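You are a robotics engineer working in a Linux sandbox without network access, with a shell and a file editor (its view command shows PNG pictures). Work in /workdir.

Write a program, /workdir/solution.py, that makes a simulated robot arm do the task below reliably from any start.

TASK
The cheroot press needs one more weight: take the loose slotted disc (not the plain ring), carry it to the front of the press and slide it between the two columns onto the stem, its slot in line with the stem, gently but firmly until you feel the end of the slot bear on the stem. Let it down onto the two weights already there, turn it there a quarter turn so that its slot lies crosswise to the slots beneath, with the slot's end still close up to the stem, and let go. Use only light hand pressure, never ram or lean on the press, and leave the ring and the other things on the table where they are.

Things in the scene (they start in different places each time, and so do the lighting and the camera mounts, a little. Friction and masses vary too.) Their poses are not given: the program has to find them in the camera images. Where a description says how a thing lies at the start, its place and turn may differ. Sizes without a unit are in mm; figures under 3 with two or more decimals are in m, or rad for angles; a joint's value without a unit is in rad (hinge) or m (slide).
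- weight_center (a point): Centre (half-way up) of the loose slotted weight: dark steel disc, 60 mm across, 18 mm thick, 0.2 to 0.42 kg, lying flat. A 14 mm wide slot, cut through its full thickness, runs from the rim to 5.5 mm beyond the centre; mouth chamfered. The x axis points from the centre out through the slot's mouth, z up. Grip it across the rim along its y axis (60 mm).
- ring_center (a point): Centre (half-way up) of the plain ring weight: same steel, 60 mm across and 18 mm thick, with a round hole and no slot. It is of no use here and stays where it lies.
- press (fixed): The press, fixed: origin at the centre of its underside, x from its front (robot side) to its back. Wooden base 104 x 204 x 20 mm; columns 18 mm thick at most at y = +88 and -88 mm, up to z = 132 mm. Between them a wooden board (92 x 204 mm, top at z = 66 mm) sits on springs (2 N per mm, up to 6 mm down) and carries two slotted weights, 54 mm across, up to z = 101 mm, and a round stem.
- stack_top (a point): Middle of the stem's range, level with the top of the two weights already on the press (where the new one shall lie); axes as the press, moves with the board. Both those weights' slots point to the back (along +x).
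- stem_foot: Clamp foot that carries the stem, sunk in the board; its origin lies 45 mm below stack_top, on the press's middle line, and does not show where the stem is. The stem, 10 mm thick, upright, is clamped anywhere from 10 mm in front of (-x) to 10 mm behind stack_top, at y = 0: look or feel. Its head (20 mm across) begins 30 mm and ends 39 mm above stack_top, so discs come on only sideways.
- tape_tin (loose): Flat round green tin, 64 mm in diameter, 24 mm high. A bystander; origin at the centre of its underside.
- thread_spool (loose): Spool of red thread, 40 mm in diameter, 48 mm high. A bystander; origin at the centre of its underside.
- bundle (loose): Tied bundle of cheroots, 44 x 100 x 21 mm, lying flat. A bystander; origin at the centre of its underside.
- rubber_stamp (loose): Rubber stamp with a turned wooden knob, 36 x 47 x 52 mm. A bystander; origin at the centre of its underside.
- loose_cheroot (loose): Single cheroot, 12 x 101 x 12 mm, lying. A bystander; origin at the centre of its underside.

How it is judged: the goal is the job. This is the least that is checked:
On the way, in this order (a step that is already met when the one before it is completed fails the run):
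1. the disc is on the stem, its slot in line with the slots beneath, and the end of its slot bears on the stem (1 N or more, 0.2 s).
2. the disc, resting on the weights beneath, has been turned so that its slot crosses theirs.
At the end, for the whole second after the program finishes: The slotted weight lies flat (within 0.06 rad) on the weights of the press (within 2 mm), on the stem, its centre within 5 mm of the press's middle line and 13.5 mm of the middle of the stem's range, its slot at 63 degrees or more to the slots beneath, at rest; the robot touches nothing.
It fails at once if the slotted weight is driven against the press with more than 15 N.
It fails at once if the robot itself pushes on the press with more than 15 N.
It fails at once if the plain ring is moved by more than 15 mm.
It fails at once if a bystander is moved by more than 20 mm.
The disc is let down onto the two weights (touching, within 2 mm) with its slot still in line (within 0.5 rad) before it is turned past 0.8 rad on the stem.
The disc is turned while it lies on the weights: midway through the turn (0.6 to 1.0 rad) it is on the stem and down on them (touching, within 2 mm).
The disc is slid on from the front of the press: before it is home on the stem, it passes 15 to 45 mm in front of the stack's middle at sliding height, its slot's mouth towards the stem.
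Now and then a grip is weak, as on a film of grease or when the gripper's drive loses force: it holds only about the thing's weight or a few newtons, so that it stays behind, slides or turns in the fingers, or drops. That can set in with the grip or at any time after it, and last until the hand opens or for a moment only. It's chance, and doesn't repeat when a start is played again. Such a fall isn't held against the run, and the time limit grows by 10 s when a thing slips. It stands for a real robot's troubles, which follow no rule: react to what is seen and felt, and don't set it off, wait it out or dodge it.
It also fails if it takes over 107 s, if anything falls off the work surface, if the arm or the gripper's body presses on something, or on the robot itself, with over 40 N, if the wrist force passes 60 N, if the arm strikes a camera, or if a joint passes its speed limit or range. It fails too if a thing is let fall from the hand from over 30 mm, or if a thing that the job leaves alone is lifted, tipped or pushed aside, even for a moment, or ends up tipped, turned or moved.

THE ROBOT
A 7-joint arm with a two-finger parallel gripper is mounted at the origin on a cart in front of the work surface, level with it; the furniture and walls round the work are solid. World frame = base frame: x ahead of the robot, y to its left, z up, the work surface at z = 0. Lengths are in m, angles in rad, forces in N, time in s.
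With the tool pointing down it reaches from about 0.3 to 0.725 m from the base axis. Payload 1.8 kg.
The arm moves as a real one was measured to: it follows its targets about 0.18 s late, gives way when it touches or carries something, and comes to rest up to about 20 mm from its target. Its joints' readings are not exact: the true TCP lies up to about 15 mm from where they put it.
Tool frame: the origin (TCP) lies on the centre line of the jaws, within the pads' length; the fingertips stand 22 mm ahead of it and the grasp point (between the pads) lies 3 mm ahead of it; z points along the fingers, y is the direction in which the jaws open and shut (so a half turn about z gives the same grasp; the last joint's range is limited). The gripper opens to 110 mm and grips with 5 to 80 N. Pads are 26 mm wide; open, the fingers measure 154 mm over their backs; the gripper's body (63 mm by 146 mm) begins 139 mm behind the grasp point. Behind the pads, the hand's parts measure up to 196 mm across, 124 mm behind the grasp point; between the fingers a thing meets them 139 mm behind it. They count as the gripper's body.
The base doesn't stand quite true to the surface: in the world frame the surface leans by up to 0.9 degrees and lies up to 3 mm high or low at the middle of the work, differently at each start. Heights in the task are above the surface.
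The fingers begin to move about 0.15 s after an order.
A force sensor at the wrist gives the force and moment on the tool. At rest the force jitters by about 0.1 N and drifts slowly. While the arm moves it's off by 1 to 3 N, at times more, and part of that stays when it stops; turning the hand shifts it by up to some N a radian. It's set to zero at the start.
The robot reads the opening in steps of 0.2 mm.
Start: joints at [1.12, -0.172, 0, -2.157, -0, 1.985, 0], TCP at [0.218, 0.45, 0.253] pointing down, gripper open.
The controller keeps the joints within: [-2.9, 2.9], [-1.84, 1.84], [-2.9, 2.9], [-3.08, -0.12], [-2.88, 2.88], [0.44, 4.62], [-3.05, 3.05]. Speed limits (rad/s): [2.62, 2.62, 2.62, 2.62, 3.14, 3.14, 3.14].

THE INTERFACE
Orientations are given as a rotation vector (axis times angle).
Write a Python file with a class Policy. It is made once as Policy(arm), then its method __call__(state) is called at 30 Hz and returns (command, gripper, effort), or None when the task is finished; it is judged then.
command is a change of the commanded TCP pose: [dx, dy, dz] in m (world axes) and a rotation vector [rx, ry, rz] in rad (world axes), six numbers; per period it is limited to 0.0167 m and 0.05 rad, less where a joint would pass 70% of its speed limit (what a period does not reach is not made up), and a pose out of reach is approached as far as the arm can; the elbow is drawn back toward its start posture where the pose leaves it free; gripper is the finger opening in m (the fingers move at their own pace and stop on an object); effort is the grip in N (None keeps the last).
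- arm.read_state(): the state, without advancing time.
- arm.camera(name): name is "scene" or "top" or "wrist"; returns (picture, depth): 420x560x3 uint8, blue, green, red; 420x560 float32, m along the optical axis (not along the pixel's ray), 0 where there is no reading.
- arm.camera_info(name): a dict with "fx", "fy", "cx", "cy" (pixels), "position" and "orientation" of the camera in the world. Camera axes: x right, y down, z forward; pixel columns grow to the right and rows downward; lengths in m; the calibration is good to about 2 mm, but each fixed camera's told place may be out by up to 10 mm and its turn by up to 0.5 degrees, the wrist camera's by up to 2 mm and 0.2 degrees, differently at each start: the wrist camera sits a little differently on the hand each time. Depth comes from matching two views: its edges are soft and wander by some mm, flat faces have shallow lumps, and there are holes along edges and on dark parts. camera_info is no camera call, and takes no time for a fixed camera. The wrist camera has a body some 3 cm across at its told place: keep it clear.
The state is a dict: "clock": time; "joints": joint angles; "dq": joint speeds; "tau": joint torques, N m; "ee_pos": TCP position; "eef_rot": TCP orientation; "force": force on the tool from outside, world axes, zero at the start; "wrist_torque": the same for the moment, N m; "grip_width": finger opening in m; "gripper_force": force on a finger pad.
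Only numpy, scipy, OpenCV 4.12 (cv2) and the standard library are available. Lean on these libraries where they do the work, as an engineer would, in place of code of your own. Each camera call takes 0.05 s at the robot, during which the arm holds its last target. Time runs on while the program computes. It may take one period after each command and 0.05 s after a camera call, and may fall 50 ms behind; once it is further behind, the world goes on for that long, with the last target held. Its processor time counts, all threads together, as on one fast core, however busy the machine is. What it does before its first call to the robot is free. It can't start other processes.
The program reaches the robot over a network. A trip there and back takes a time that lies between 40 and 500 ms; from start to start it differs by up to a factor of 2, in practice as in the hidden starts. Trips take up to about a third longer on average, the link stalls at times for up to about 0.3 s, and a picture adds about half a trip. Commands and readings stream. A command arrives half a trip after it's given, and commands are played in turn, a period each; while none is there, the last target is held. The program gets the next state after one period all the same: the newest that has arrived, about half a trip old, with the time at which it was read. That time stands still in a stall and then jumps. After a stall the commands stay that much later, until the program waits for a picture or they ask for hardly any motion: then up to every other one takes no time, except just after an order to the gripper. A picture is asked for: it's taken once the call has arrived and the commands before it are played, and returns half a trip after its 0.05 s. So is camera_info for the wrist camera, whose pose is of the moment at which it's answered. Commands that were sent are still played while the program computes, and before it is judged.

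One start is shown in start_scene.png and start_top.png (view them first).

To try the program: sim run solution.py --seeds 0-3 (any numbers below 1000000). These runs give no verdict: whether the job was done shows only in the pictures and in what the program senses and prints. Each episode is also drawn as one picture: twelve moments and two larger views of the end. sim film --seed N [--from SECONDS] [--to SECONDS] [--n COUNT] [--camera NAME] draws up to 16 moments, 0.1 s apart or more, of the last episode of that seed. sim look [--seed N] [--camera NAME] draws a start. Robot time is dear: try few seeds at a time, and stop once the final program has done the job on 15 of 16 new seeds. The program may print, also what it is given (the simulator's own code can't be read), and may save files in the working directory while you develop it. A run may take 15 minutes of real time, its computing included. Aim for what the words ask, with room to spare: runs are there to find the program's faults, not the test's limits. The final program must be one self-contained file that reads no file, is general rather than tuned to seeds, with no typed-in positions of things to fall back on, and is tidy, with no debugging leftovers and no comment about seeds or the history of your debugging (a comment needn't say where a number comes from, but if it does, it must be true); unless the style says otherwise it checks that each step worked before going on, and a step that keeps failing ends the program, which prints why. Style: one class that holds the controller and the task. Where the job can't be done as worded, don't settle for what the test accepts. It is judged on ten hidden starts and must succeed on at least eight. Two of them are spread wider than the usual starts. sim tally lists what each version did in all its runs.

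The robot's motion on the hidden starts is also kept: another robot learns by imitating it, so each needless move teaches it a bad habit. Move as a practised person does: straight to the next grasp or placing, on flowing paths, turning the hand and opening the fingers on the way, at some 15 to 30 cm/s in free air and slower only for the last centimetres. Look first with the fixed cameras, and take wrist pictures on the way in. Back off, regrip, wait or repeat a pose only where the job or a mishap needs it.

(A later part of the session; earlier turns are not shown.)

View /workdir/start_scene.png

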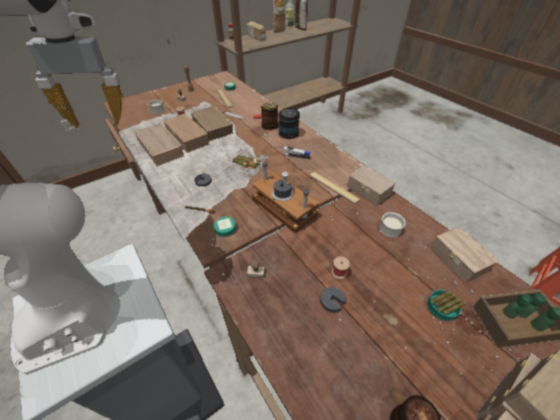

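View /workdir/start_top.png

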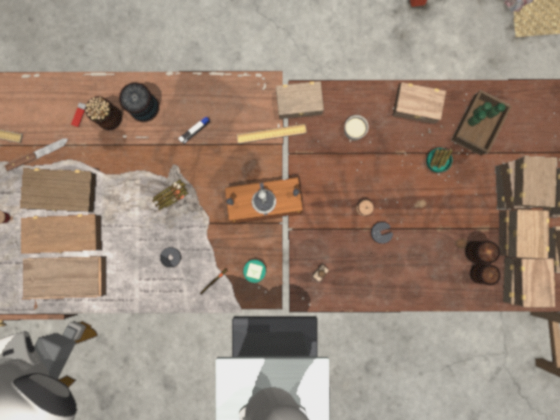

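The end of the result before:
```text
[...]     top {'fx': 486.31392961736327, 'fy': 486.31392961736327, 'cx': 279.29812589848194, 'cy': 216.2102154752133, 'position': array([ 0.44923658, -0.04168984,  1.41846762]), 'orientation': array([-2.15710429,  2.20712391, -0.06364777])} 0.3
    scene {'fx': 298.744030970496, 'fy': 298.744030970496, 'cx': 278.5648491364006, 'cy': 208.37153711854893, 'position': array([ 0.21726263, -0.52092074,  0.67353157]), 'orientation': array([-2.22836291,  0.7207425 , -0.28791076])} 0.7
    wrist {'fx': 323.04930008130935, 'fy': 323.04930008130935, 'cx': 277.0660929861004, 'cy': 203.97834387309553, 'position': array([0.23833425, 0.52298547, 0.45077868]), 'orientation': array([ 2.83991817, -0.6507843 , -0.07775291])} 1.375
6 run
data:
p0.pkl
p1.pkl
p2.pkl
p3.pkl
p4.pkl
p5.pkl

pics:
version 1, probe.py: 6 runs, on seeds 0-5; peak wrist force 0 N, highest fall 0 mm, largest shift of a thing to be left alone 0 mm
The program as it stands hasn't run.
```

```bash
cd /workdir; cat > v.py <<'E'
import numpy as np,pickle,cv2
from scipy.spatial.transform import Rotation as R
def cloud(dep,i):
    v,u=np.mgrid[:420,:560]
    P=np.dstack([(u-i['cx'])/i['fx']*dep,(v-i['cy'])/i['fy']*dep,dep])
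    return P@R.from_rotvec(i['orientation']).as_matrix().T+i['position']
def hcol(z,dep,lo=-.02,hi=.15):
    c=cv2.applyColorMap(np.clip((z-lo)/(hi-lo)*255,0,255).astype('u1'),cv2.COLORMAP_TURBO); c[dep==0]=0; return c
if __name__=='__main__':
  for n in('top','scene','wrist'):
    rows=[]
    for k in range(6):
        d=pickle.load(open(f'data/p{k}.pkl','rb'))
        im,dep=d[n];P=cloud(dep,d[n+'_i'])
        rows.append(np.hstack([im,hcol(P[...,2],dep)]))
    cv2.imwrite(f'pics/{n}.png',np.hstack([np.vstack(rows[:3]),np.vstack(rows[3:])]))
E
python3 v.py
```

View /workdir/pics/top.png

View /workdir/pics/scene.png

View /workdir/pics/wrist.png

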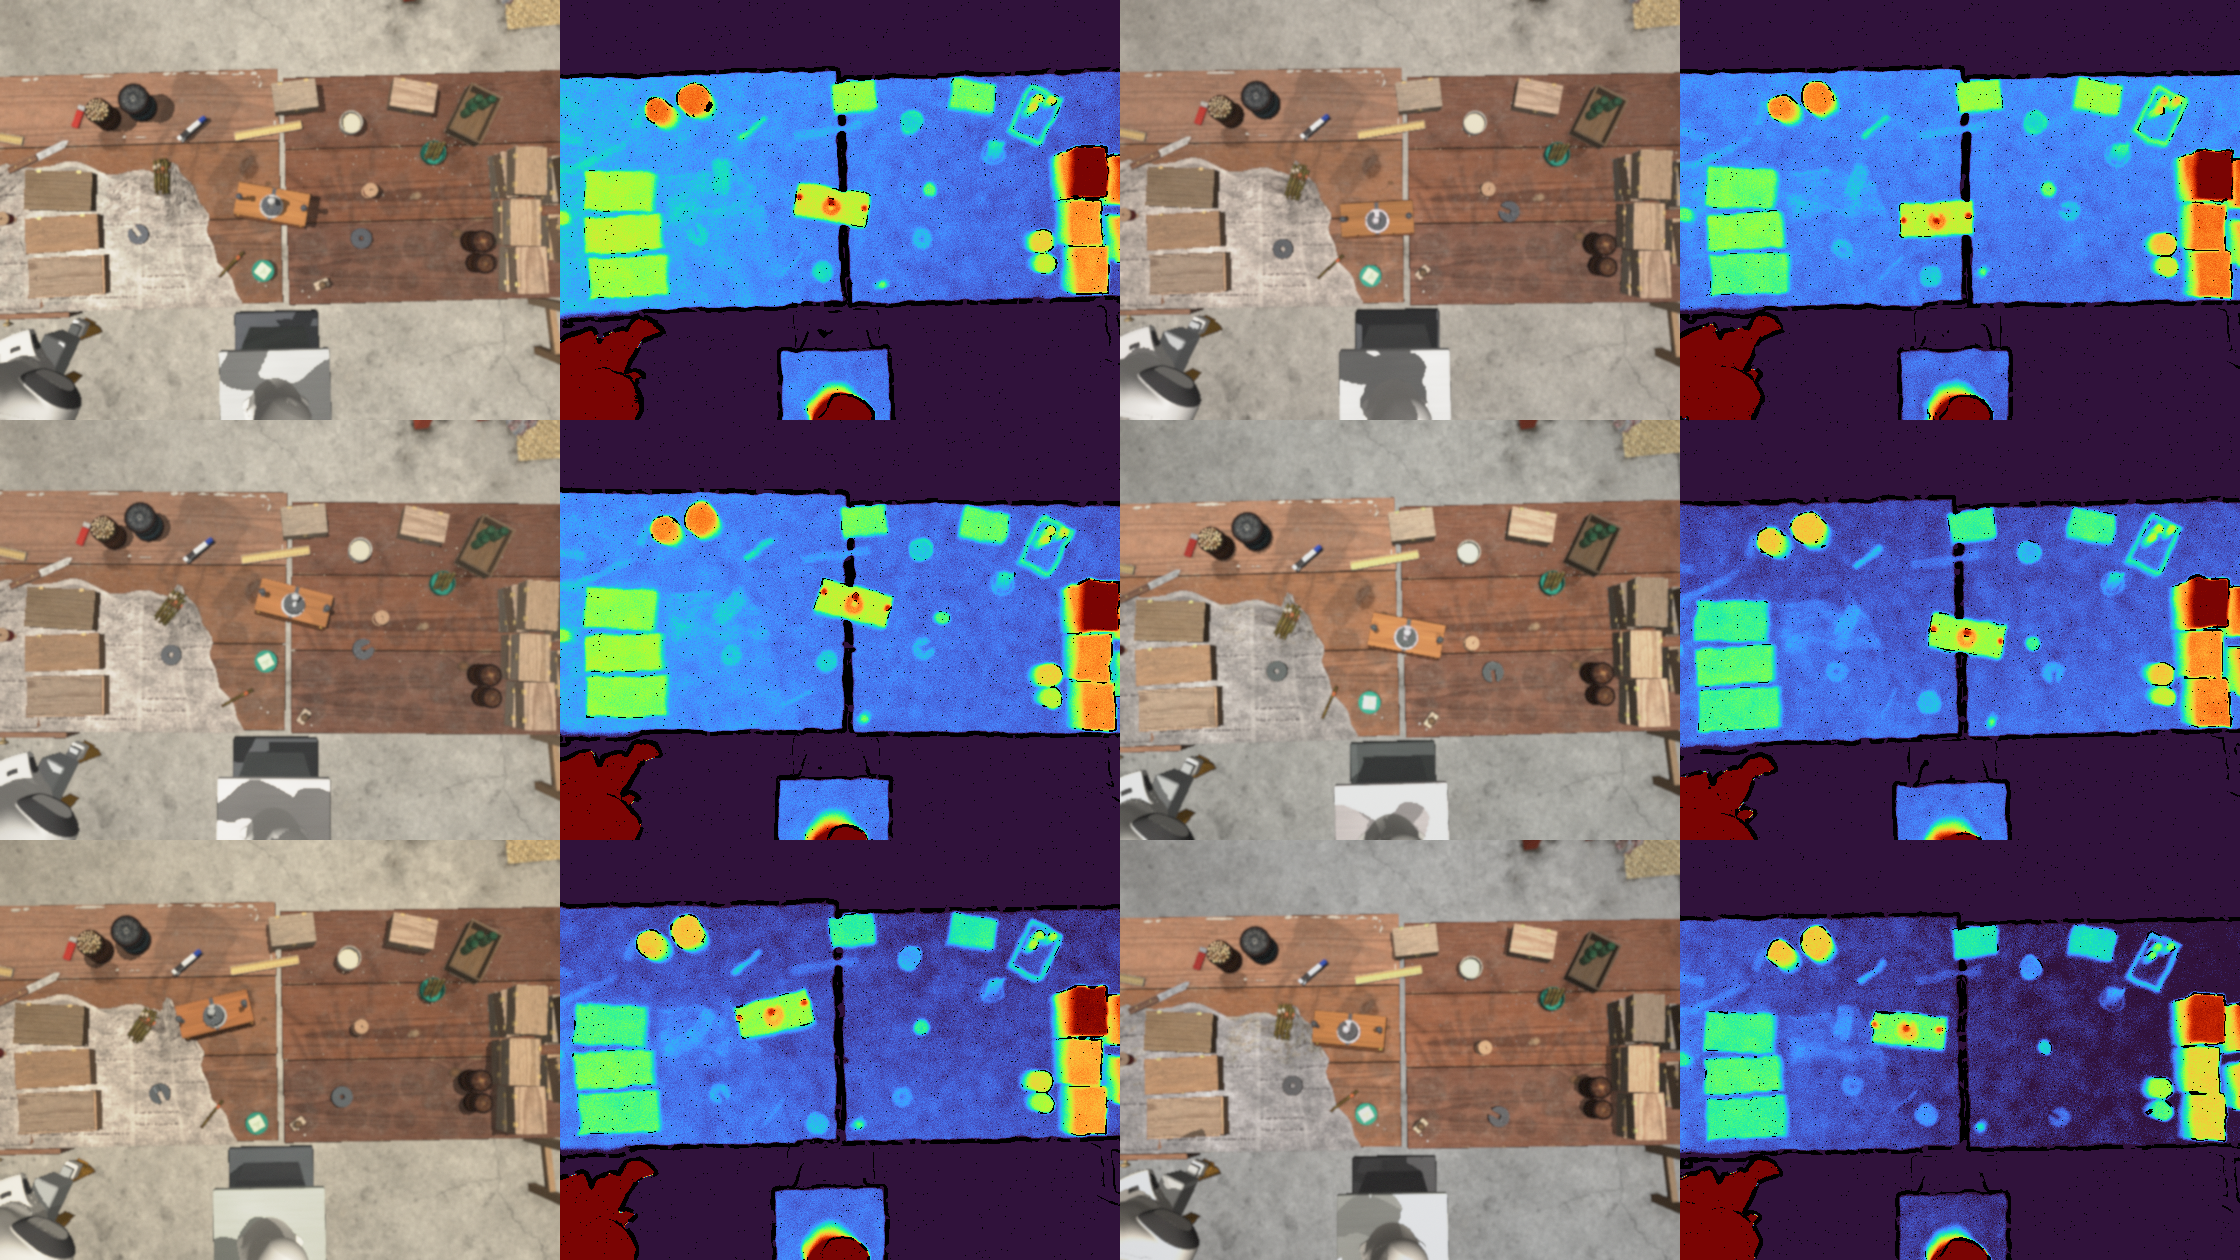

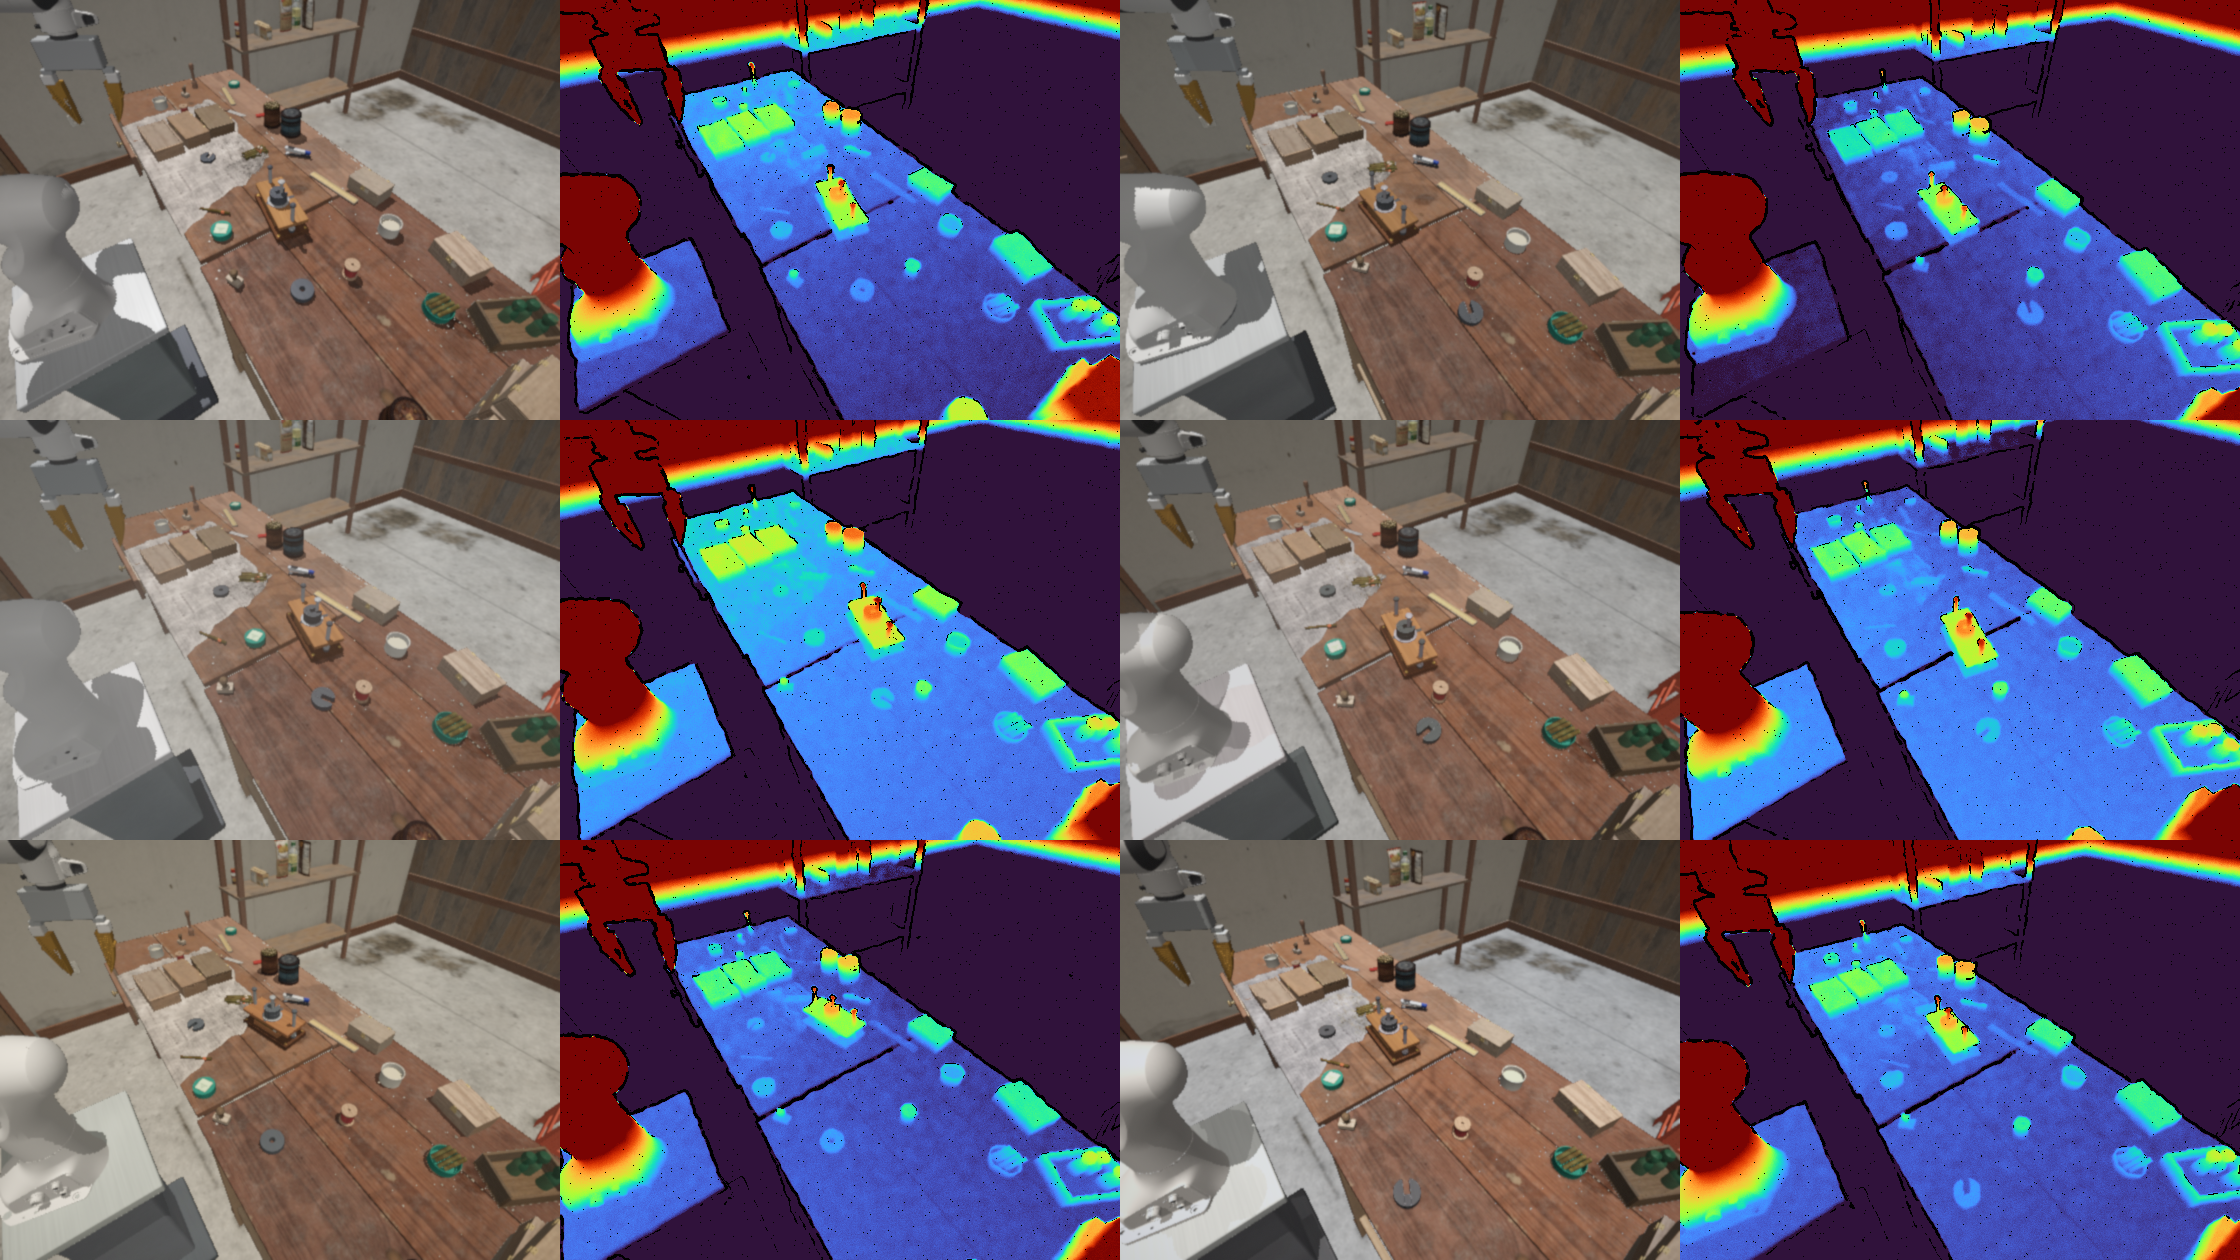

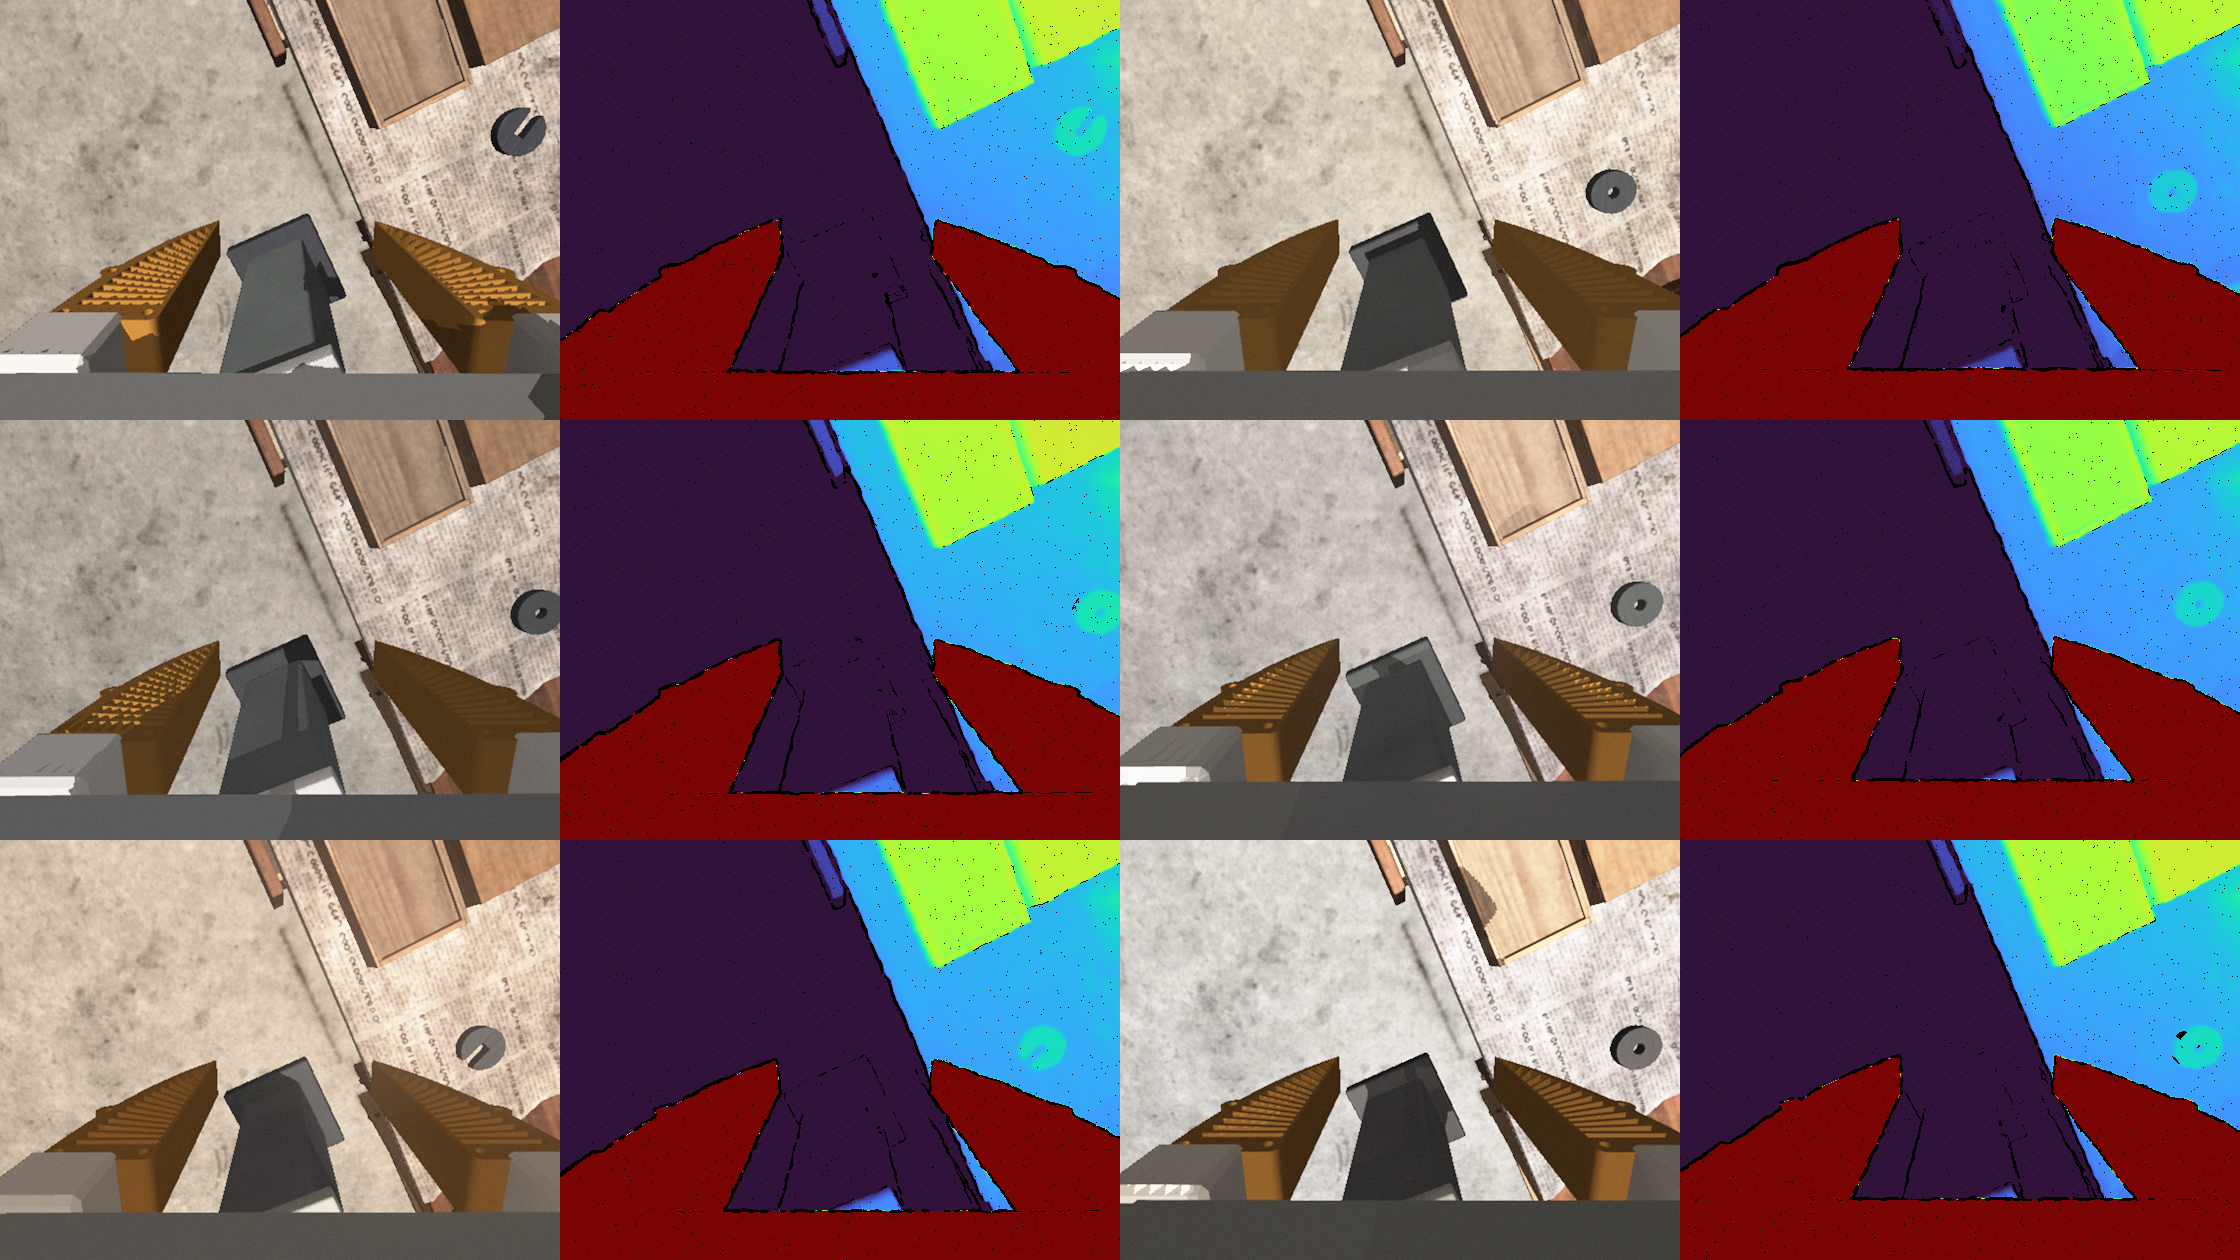

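```bash
cd /workdir; cat > t1.py <<'E'
from v import *
np.set_printoptions(precision=5,suppress=True)
def fk(q,tcp=0):
    a=[0,0,0,.0825,-.0825,0,.088];d=[.333,0,.316,0,.384,0,0];al=np.array([0,-1,1,1,-1,1,1])*np.pi/2
    T=np.eye(4)
    for i in range(7):
        c,s,ca,sa=np.cos(q[i]),np.sin(q[i]),np.cos(al[i]),np.sin(al[i])
        T=T@np.array([[c,-s,0,a[i]],[s*ca,c*ca,-sa,-sa*d[i]],[s*sa,c*sa,ca,ca*d[i]],[0,0,0,1]])
    return T
rows=[]
for k in range(6):
    d=pickle.load(open(f'data/p{k}.pkl','rb'));st=d['st'];Rt=R.from_rotvec(st['eef_rot']);i=d['wrist_i']
    T=fk(st['joints'])
    print(T[:3,:3].T@(st['ee_pos']-T[:3,3]),(R.from_matrix(T[:3,:3]).inv()*Rt).as_rotvec(),Rt.inv().apply(i['position']-st['ee_pos']),(Rt.inv()*R.from_rotvec(i['orientation'])).as_rotvec())
    im,dep=d['top'];rows.append(cv2.resize(im[140:320,110:440],None,fx=3,fy=3,interpolation=cv2.INTER_CUBIC))
print((Rt.inv()*R.from_rotvec(i['orientation'])).as_matrix())
cv2.imwrite('pics/a.png',np.hstack([np.vstack(rows[:3]),np.vstack(rows[3:])]))
E
python3 t1.py
```

View /workdir/pics/a.png

```text
[-0.     -0.      0.3263] [ 0.  0. -0.] [ 0.07389 -0.01332 -0.20053] [-0.1784  -0.18004  1.5631 ]
[-0.     -0.      0.3263] [ 0.  0. -0.] [ 0.07389 -0.01334 -0.20053] [-0.1784  -0.18003  1.56309]
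[-0.     -0.      0.3263] [ 0.  0. -0.] [ 0.07389 -0.01333 -0.20053] [-0.1784  -0.18003  1.56309]
[-0.     -0.      0.3263] [ 0.  0. -0.] [ 0.07389 -0.01333 -0.20053] [-0.1784  -0.18003  1.56309]
[ 0.     -0.      0.3263] [ 0. -0. -0.] [ 0.07389 -0.01333 -0.20053] [-0.1784  -0.18004  1.5631 ]
[-0.     -0.      0.3263] [ 0. -0. -0.] [ 0.07389 -0.01333 -0.20053] [-0.17839 -0.18003  1.5631 ]
[[ 0.00013 -0.97406 -0.2263 ]
 [ 1.       0.00037 -0.001  ]
 [ 0.00106 -0.2263   0.97406]]
```

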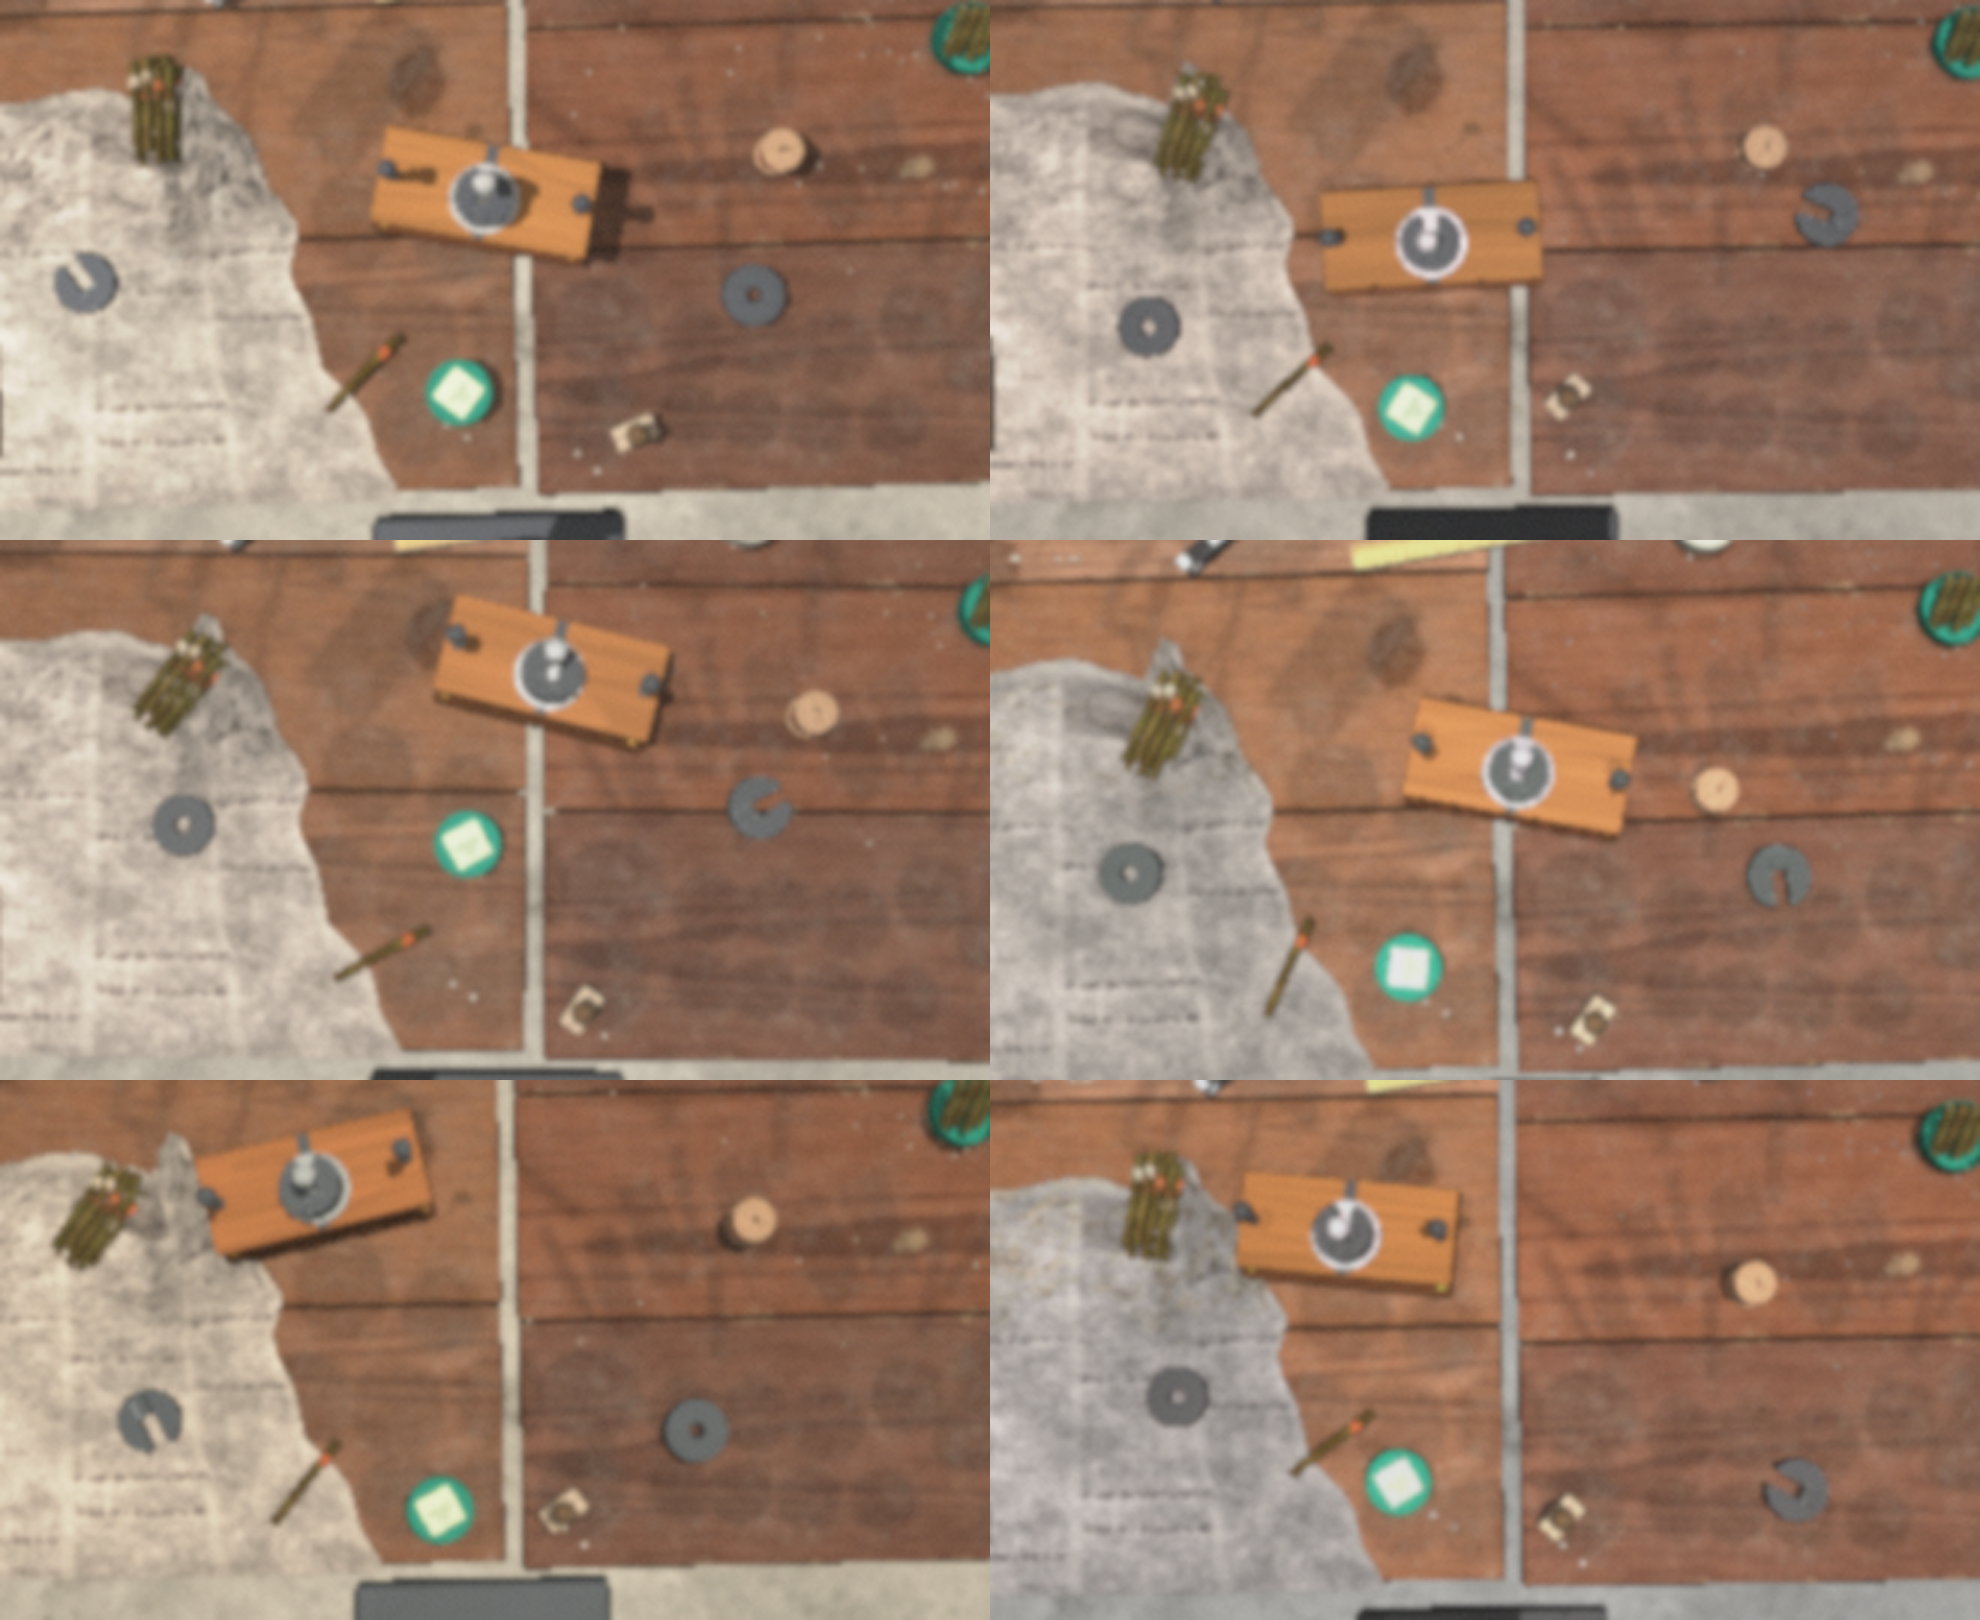

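```bash
cd /workdir; cat > coarse.py <<'E'
import numpy as np, cv2
from scipy import ndimage
from scipy.spatial.transform import Rotation as Rot
def cloud(dep,i):
    v,u=np.mgrid[:420,:560]
    P=np.dstack([(u-i['cx'])/i['fx']*dep,(v-i['cy'])/i['fy']*dep,dep])
    return P@Rot.from_rotvec(i['orientation']).as_matrix().T+i['position']
def project(P,i):
    c=(P-i['position'])@Rot.from_rotvec(i['orientation']).as_matrix()
    return np.stack([c[...,0]/c[...,2]*i['fx']+i['cx'],c[...,1]/c[...,2]*i['fy']+i['cy']],-1)
def sample(im,uv):
    uv=uv.astype('f4'); return cv2.remap(im,uv[...,0],uv[...,1],cv2.INTER_LINEAR)
def survey(im,dep,i):
    P=cloud(dep,i); r=np.hypot(P[...,0],P[...,1])
    area=(dep>0)&(P[...,0]>.25)&(r<.8)
    Q=P[area&(abs(P[...,2])<.04)][::7]; A=np.c_[Q[:,:2],np.ones(len(Q))]; pl=np.array([0,0,np.median(Q[:,2])])
    for tol in(.015,.008,.005,.004):
        k=abs(A@pl-Q[:,2])<tol; pl=np.linalg.lstsq(A[k],Q[k,2],rcond=None)[0]
    h=P[...,2]-P[...,:2]@pl[:2]-pl[2]
    h=cv2.medianBlur(np.where(dep>0,h,0).astype('f4'),3)
    lab,n=ndimage.label(area&(h>.045)&(h<.17)); best=None
    for k,sl in enumerate(ndimage.find_objects(lab),1):
        m=lab[sl]==k
        if m.sum()<500: continue
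        hh=h[sl][m]; pts=P[sl][m]
        c,(a,b),ang=cv2.minAreaRect(pts[:,:2].astype('f4')); ang=np.radians(ang)
        if a>b: a,b,ang=b,a,ang+np.pi/2
        cost=abs(a-.098)+abs(b-.206)+abs(np.median(hh)-.066)+abs(np.percentile(hh,93)-.1)
        if best is None or cost<best[0]: best=(cost,np.array(c),(ang+np.pi/2)%np.pi-np.pi/2,a,b)
    S=.0015
    X,Y=np.meshgrid(np.arange(.2,.8,S),np.arange(-.65,.65,S),indexing='ij')
    uv=project(np.dstack([X,Y,pl[0]*X+pl[1]*Y+pl[2]+.018]),i)
    L=cv2.cvtColor(sample(im,uv),cv2.COLOR_BGR2LAB).astype('f4'); H=sample(h,uv)
    steel=np.clip((14-np.hypot(L[...,1]-128,L[...,2]-126))/6,0,1)*np.clip((160-L[...,0])/30,0,1)*np.clip((H-.002)/.006,0,1)*(H<.04)
    rr=np.hypot(*np.mgrid[-28:29,-28:29])*S
    a=((rr<.03)&(rr>.01)).astype('f4');b=((rr>.031)&(rr<.04)).astype('f4')
    sc=cv2.filter2D(steel.astype('f4'),-1,a/a.sum()-b/b.sum())
    out=[]
    for _ in range(4):
        k=np.unravel_index(sc.argmax(),sc.shape); s=sc[k]; cv2.circle(sc,(int(k[1]),int(k[0])),35,0,-1)
        th=np.radians(np.arange(0,360,2))[:,None];ra=np.linspace(.013,.024,6)/S
        pol=sample(L,np.dstack([k[1]+ra*np.sin(th),k[0]+ra*np.cos(th)])).mean(1)
        dv=ndimage.gaussian_filter1d(np.linalg.norm((pol-np.median(pol,0))*[.4,1,1],axis=1),5,mode='wrap')
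        out.append((s,np.array([X[k],Y[k]]),th[dv.argmax(),0],dv.max()))
    return pl,best,out
if __name__=='__main__':
    import pickle,time
    np.set_printoptions(precision=4,suppress=True)
    for k in range(6):
        d=pickle.load(open(f'data/p{k}.pkl','rb'));t=time.time()
        pl,b,o=survey(*d['top'],d['top_i']);print(pl,b,time.time()-t)
        for x in o:print('   %.2f %s %.2f %.1f'%x)
E
python3 coarse.py
```

```text
[0.0043 0.0173 0.0073] (np.float32(0.007034535), array([ 0.5758, -0.0049]), np.float64(-0.20927106530037243), 0.09542446583509445, 0.20518475770950317) 0.2686915397644043
   0.97 [ 0.4715 -0.2585] 4.22 0.6
   0.68 [0.5045 0.382 ] 0.63 29.3
   0.45 [0.8   0.241] 0.00 183.9
   0.15 [0.6545 0.517 ] 3.63 33.8
[-0.0046  0.0132  0.0095] (np.float32(0.0060678073), array([ 0.6498, -0.0536]), np.float64(-0.24598567040431352), 0.09371161460876465, 0.20535725355148315) 0.10760641098022461
   0.93 [0.506  0.2935] 5.20 0.7
   0.85 [ 0.521  -0.2495] 5.24 21.0
   0.38 [0.8   0.232] 0.00 184.9
   0.15 [ 0.6635 -0.6395] 4.71 196.0
[-0.0171  0.0095  0.0071] (np.float32(0.006689529), array([0.6381, 0.153 ]), np.float64(0.2152429543735226), 0.09606687724590302, 0.20664769411087036) 0.0941624641418457
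   0.95 [ 0.401 -0.2  ] 2.34 0.8
   0.80 [0.4205 0.313 ] 3.60 29.1
   0.27 [ 0.6575 -0.65  ] 3.98 189.3
   0.27 [ 0.5915 -0.65  ] 3.98 189.4
[0.0109 0.0025 0.0015] (np.float32(0.010968493), array([0.5262, 0.0345]), np.float64(0.03861186603164901), 0.0940294936299324, 0.20278942584991455) 0.09420299530029297
   0.90 [0.446  0.3055] 3.39 0.9
   0.85 [ 0.545  -0.3425] 1.22 18.9
   0.36 [0.8    0.2245] 0.00 184.3
   0.27 [ 0.389 -0.593] 4.36 22.5
[-0.0165  0.002   0.0087] (np.float32(0.0089003015), array([ 0.5586, -0.0531]), np.float64(-0.2148862073007498), 0.09301675856113434, 0.20453181862831116) 0.10700607299804688
   0.91 [0.473  0.3145] 1.47 1.2
   0.88 [ 0.4475 -0.293 ] 3.28 17.6
   0.35 [ 0.5885 -0.65  ] 3.98 187.3
   0.32 [ 0.4535 -0.65  ] 3.98 187.4
[-0.0035  0.0171 -0.0088] (np.float32(0.017145026), array([0.6244, 0.117 ]), np.float64(-0.12243270584588561), 0.09296560287475586, 0.21602371335029602) 0.09403371810913086
   0.92 [0.4685 0.283 ] 1.22 1.2
   0.80 [ 0.365 -0.311] 1.01 19.1
   0.41 [0.8    0.2305] 0.00 185.6
   0.31 [ 0.386  -0.5825] 4.36 26.5
```

```bash
cd /workdir; sed '/^if __name__/,$d' coarse.py > probe2.py; cat >> probe2.py <<'E'
import pickle,os,time
def down(y): return Rot.from_rotvec([0,0,y])*Rot.from_rotvec([np.pi,0,0])
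class Policy:
    def __init__(s,arm): s.arm=arm; s.g=s.run(); s.log=[]; s.pics=[]; s.w=.11
    def __call__(s,st):
        s.st=st
        c=next(s.g,None)
        if c is None:
            pickle.dump((s.log,s.pics),open('/workdir/data/q%d.pkl'%(abs(s.key)*1e4),'wb')); return None
        s.log.append((st,s.p.copy(),s.y)); return c,s.w,40
    def move(s,p,y,T,lin=False):
        p0,y0=s.p.copy(),s.y; n=int(T*30)
        for k in range(1,n+1):
            u=k/n
            if not lin: u=u*u*(3-2*u)
            pn=p0+(p-p0)*u; yn=y0+(y-y0)*u; c=np.r_[pn-s.p,0,0,yn-s.y]; s.p,s.y=pn,yn
            yield c
    def wait(s,T):
        for _ in range(int(T*30)): yield np.zeros(6)
    def pic(s):
        t0=s.arm.read_state()['clock'];a=s.arm.camera('wrist'); st=s.arm.read_state(); i=s.arm.camera_info('wrist'); s.pics.append((a,i,st,len(s.log))); print(t0,st['clock'],s.arm.read_state()['clock'])
    def run(s):
        s.p=np.array([.2177,.4498,.253]); s.y=1.12
        pl,b,o=survey(*s.arm.camera('top'),s.arm.camera_info('top'))
        d=max(o[:2],key=lambda x:x[3]); s.key=d[1][0]; az=np.arctan2(d[1][1],d[1][0])
        y=az+np.clip((d[2]-az+np.pi)%(2*np.pi)-np.pi,-2.9,2.9); print(d,b,y)
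        s.w=.08
        yield from s.move(np.r_[d[1],.16],y,3.5); yield from s.wait(.8); s.pic()
        yield from s.move(np.r_[d[1],.085],y,.8); yield from s.wait(.8); s.pic()
        yield from s.move(np.r_[d[1],.16],y,.8)
        ex=np.array([np.cos(b[2]),np.sin(b[2]),0]); c=np.r_[b[1],0]
        s.w=.06
        yield from s.move(c-.12*ex+[0,0,.19],b[2],3.5); yield from s.wait(.8); s.pic()
        yield from s.move(c-.09*ex+[0,0,.135],b[2],.8); yield from s.wait(.8); s.pic()
        yield from s.move(c-.06*ex+[0,0,.135],b[2],2.5,True); yield from s.wait(.8); s.pic()
        yield from s.move(c-.06*ex+[0,0,.155],b[2],2.,True); yield from s.wait(.5)
        yield from s.move(c-.06*ex+[0,0.02,.155],b[2],2.,True); yield from s.wait(.5)
        yield from s.move(c-.06*ex+[0,0.02,.2],b[2],.7); yield from s.wait(.5)
        yield from s.move(c-.06*ex+[0,0.02,.2],b[2]+1.57,2.5); yield from s.wait(.5)
E
sim run probe2.py --seeds 0-2; ls data pics
```

```text
seed 0: ran (31.56 s, 0.17 s of it while the program computed)
  peaks (forces smoothed over 0.04 s; joint_speed as a share of its limit): {'wrist_N': 1.1, 'joint_speed': 0.3}
  printed:
    (np.float32(0.8486374), array([ 0.521 , -0.2495]), np.float64(5.235987755982989), np.float64(21.03231269273356)) (np.float32(0.0060678073), array([ 0.64977723, -0.05362003]), np.float64(-0.24598567040431352), 0.09371161460876465, 0.20535725355148315) -1.047197551196597
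    4.825 5.3333 5.6333
    7.225 7.75 8.05
    13.1583 13.675 13.9833
    15.5833 16.0917 16.3917
    19.6833 20.175 20.5167
seed 1: ran (31.85 s, 0.16 s of it while the program computed)
  peaks (forces smoothed over 0.04 s; joint_speed as a share of its limit): {'wrist_N': 0.99, 'joint_speed': 0.4}
  printed:
    (np.float32(0.7963654), array([0.4205, 0.313 ]), np.float64(3.595378259108319), np.float64(29.098148974551066)) (np.float32(0.006689529), array([0.63806218, 0.15301126]), np.float64(0.2152429543735226), 0.09606687724590302, 0.20664769411087036) 3.5398765538912076
    4.825 5.375 5.7083
    7.3 7.8917 8.2167
    13.3417 13.925 14.25
    15.8917 16.475 16.8167
    20.1083 20.6583 20.9917
seed 2: ran (31.49 s, 0.13 s of it while the program computed)
  peaks (forces smoothed over 0.04 s; joint_speed as a share of its limit): {'wrist_N': 1.09, 'joint_speed': 0.3}
  printed:
    (np.float32(0.6830004), array([0.5045, 0.382 ]), np.float64(0.6283185307179586), np.float64(29.29783043854348)) (np.float32(0.007034535), array([ 0.57584119, -0.00493516]), np.float64(-0.20927106530037243), 0.09542446583509445, 0.20518475770950317) 0.6283185307179587
    4.7583 5.2833 5.5833
    7.175 7.675 8.0083
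    13.0917 13.6667 13.9833
    15.575 16.075 16.4
    19.6833 20.35 20.6417
seed 0 drawn, picture: /workdir/pics/film_9_0.png
seed 1 drawn, picture: /workdir/pics/film_9_1.png
seed 2 drawn, picture: /workdir/pics/film_9_2.png
3 run
data:
p0.pkl
p1.pkl
p2.pkl
p3.pkl
p4.pkl
p5.pkl
q4205.pkl
q5045.pkl
q5210.pkl

pics:
a.png
film_9_0.png
film_9_1.png
film_9_2.png
scene.png
top.png
wrist.png
```

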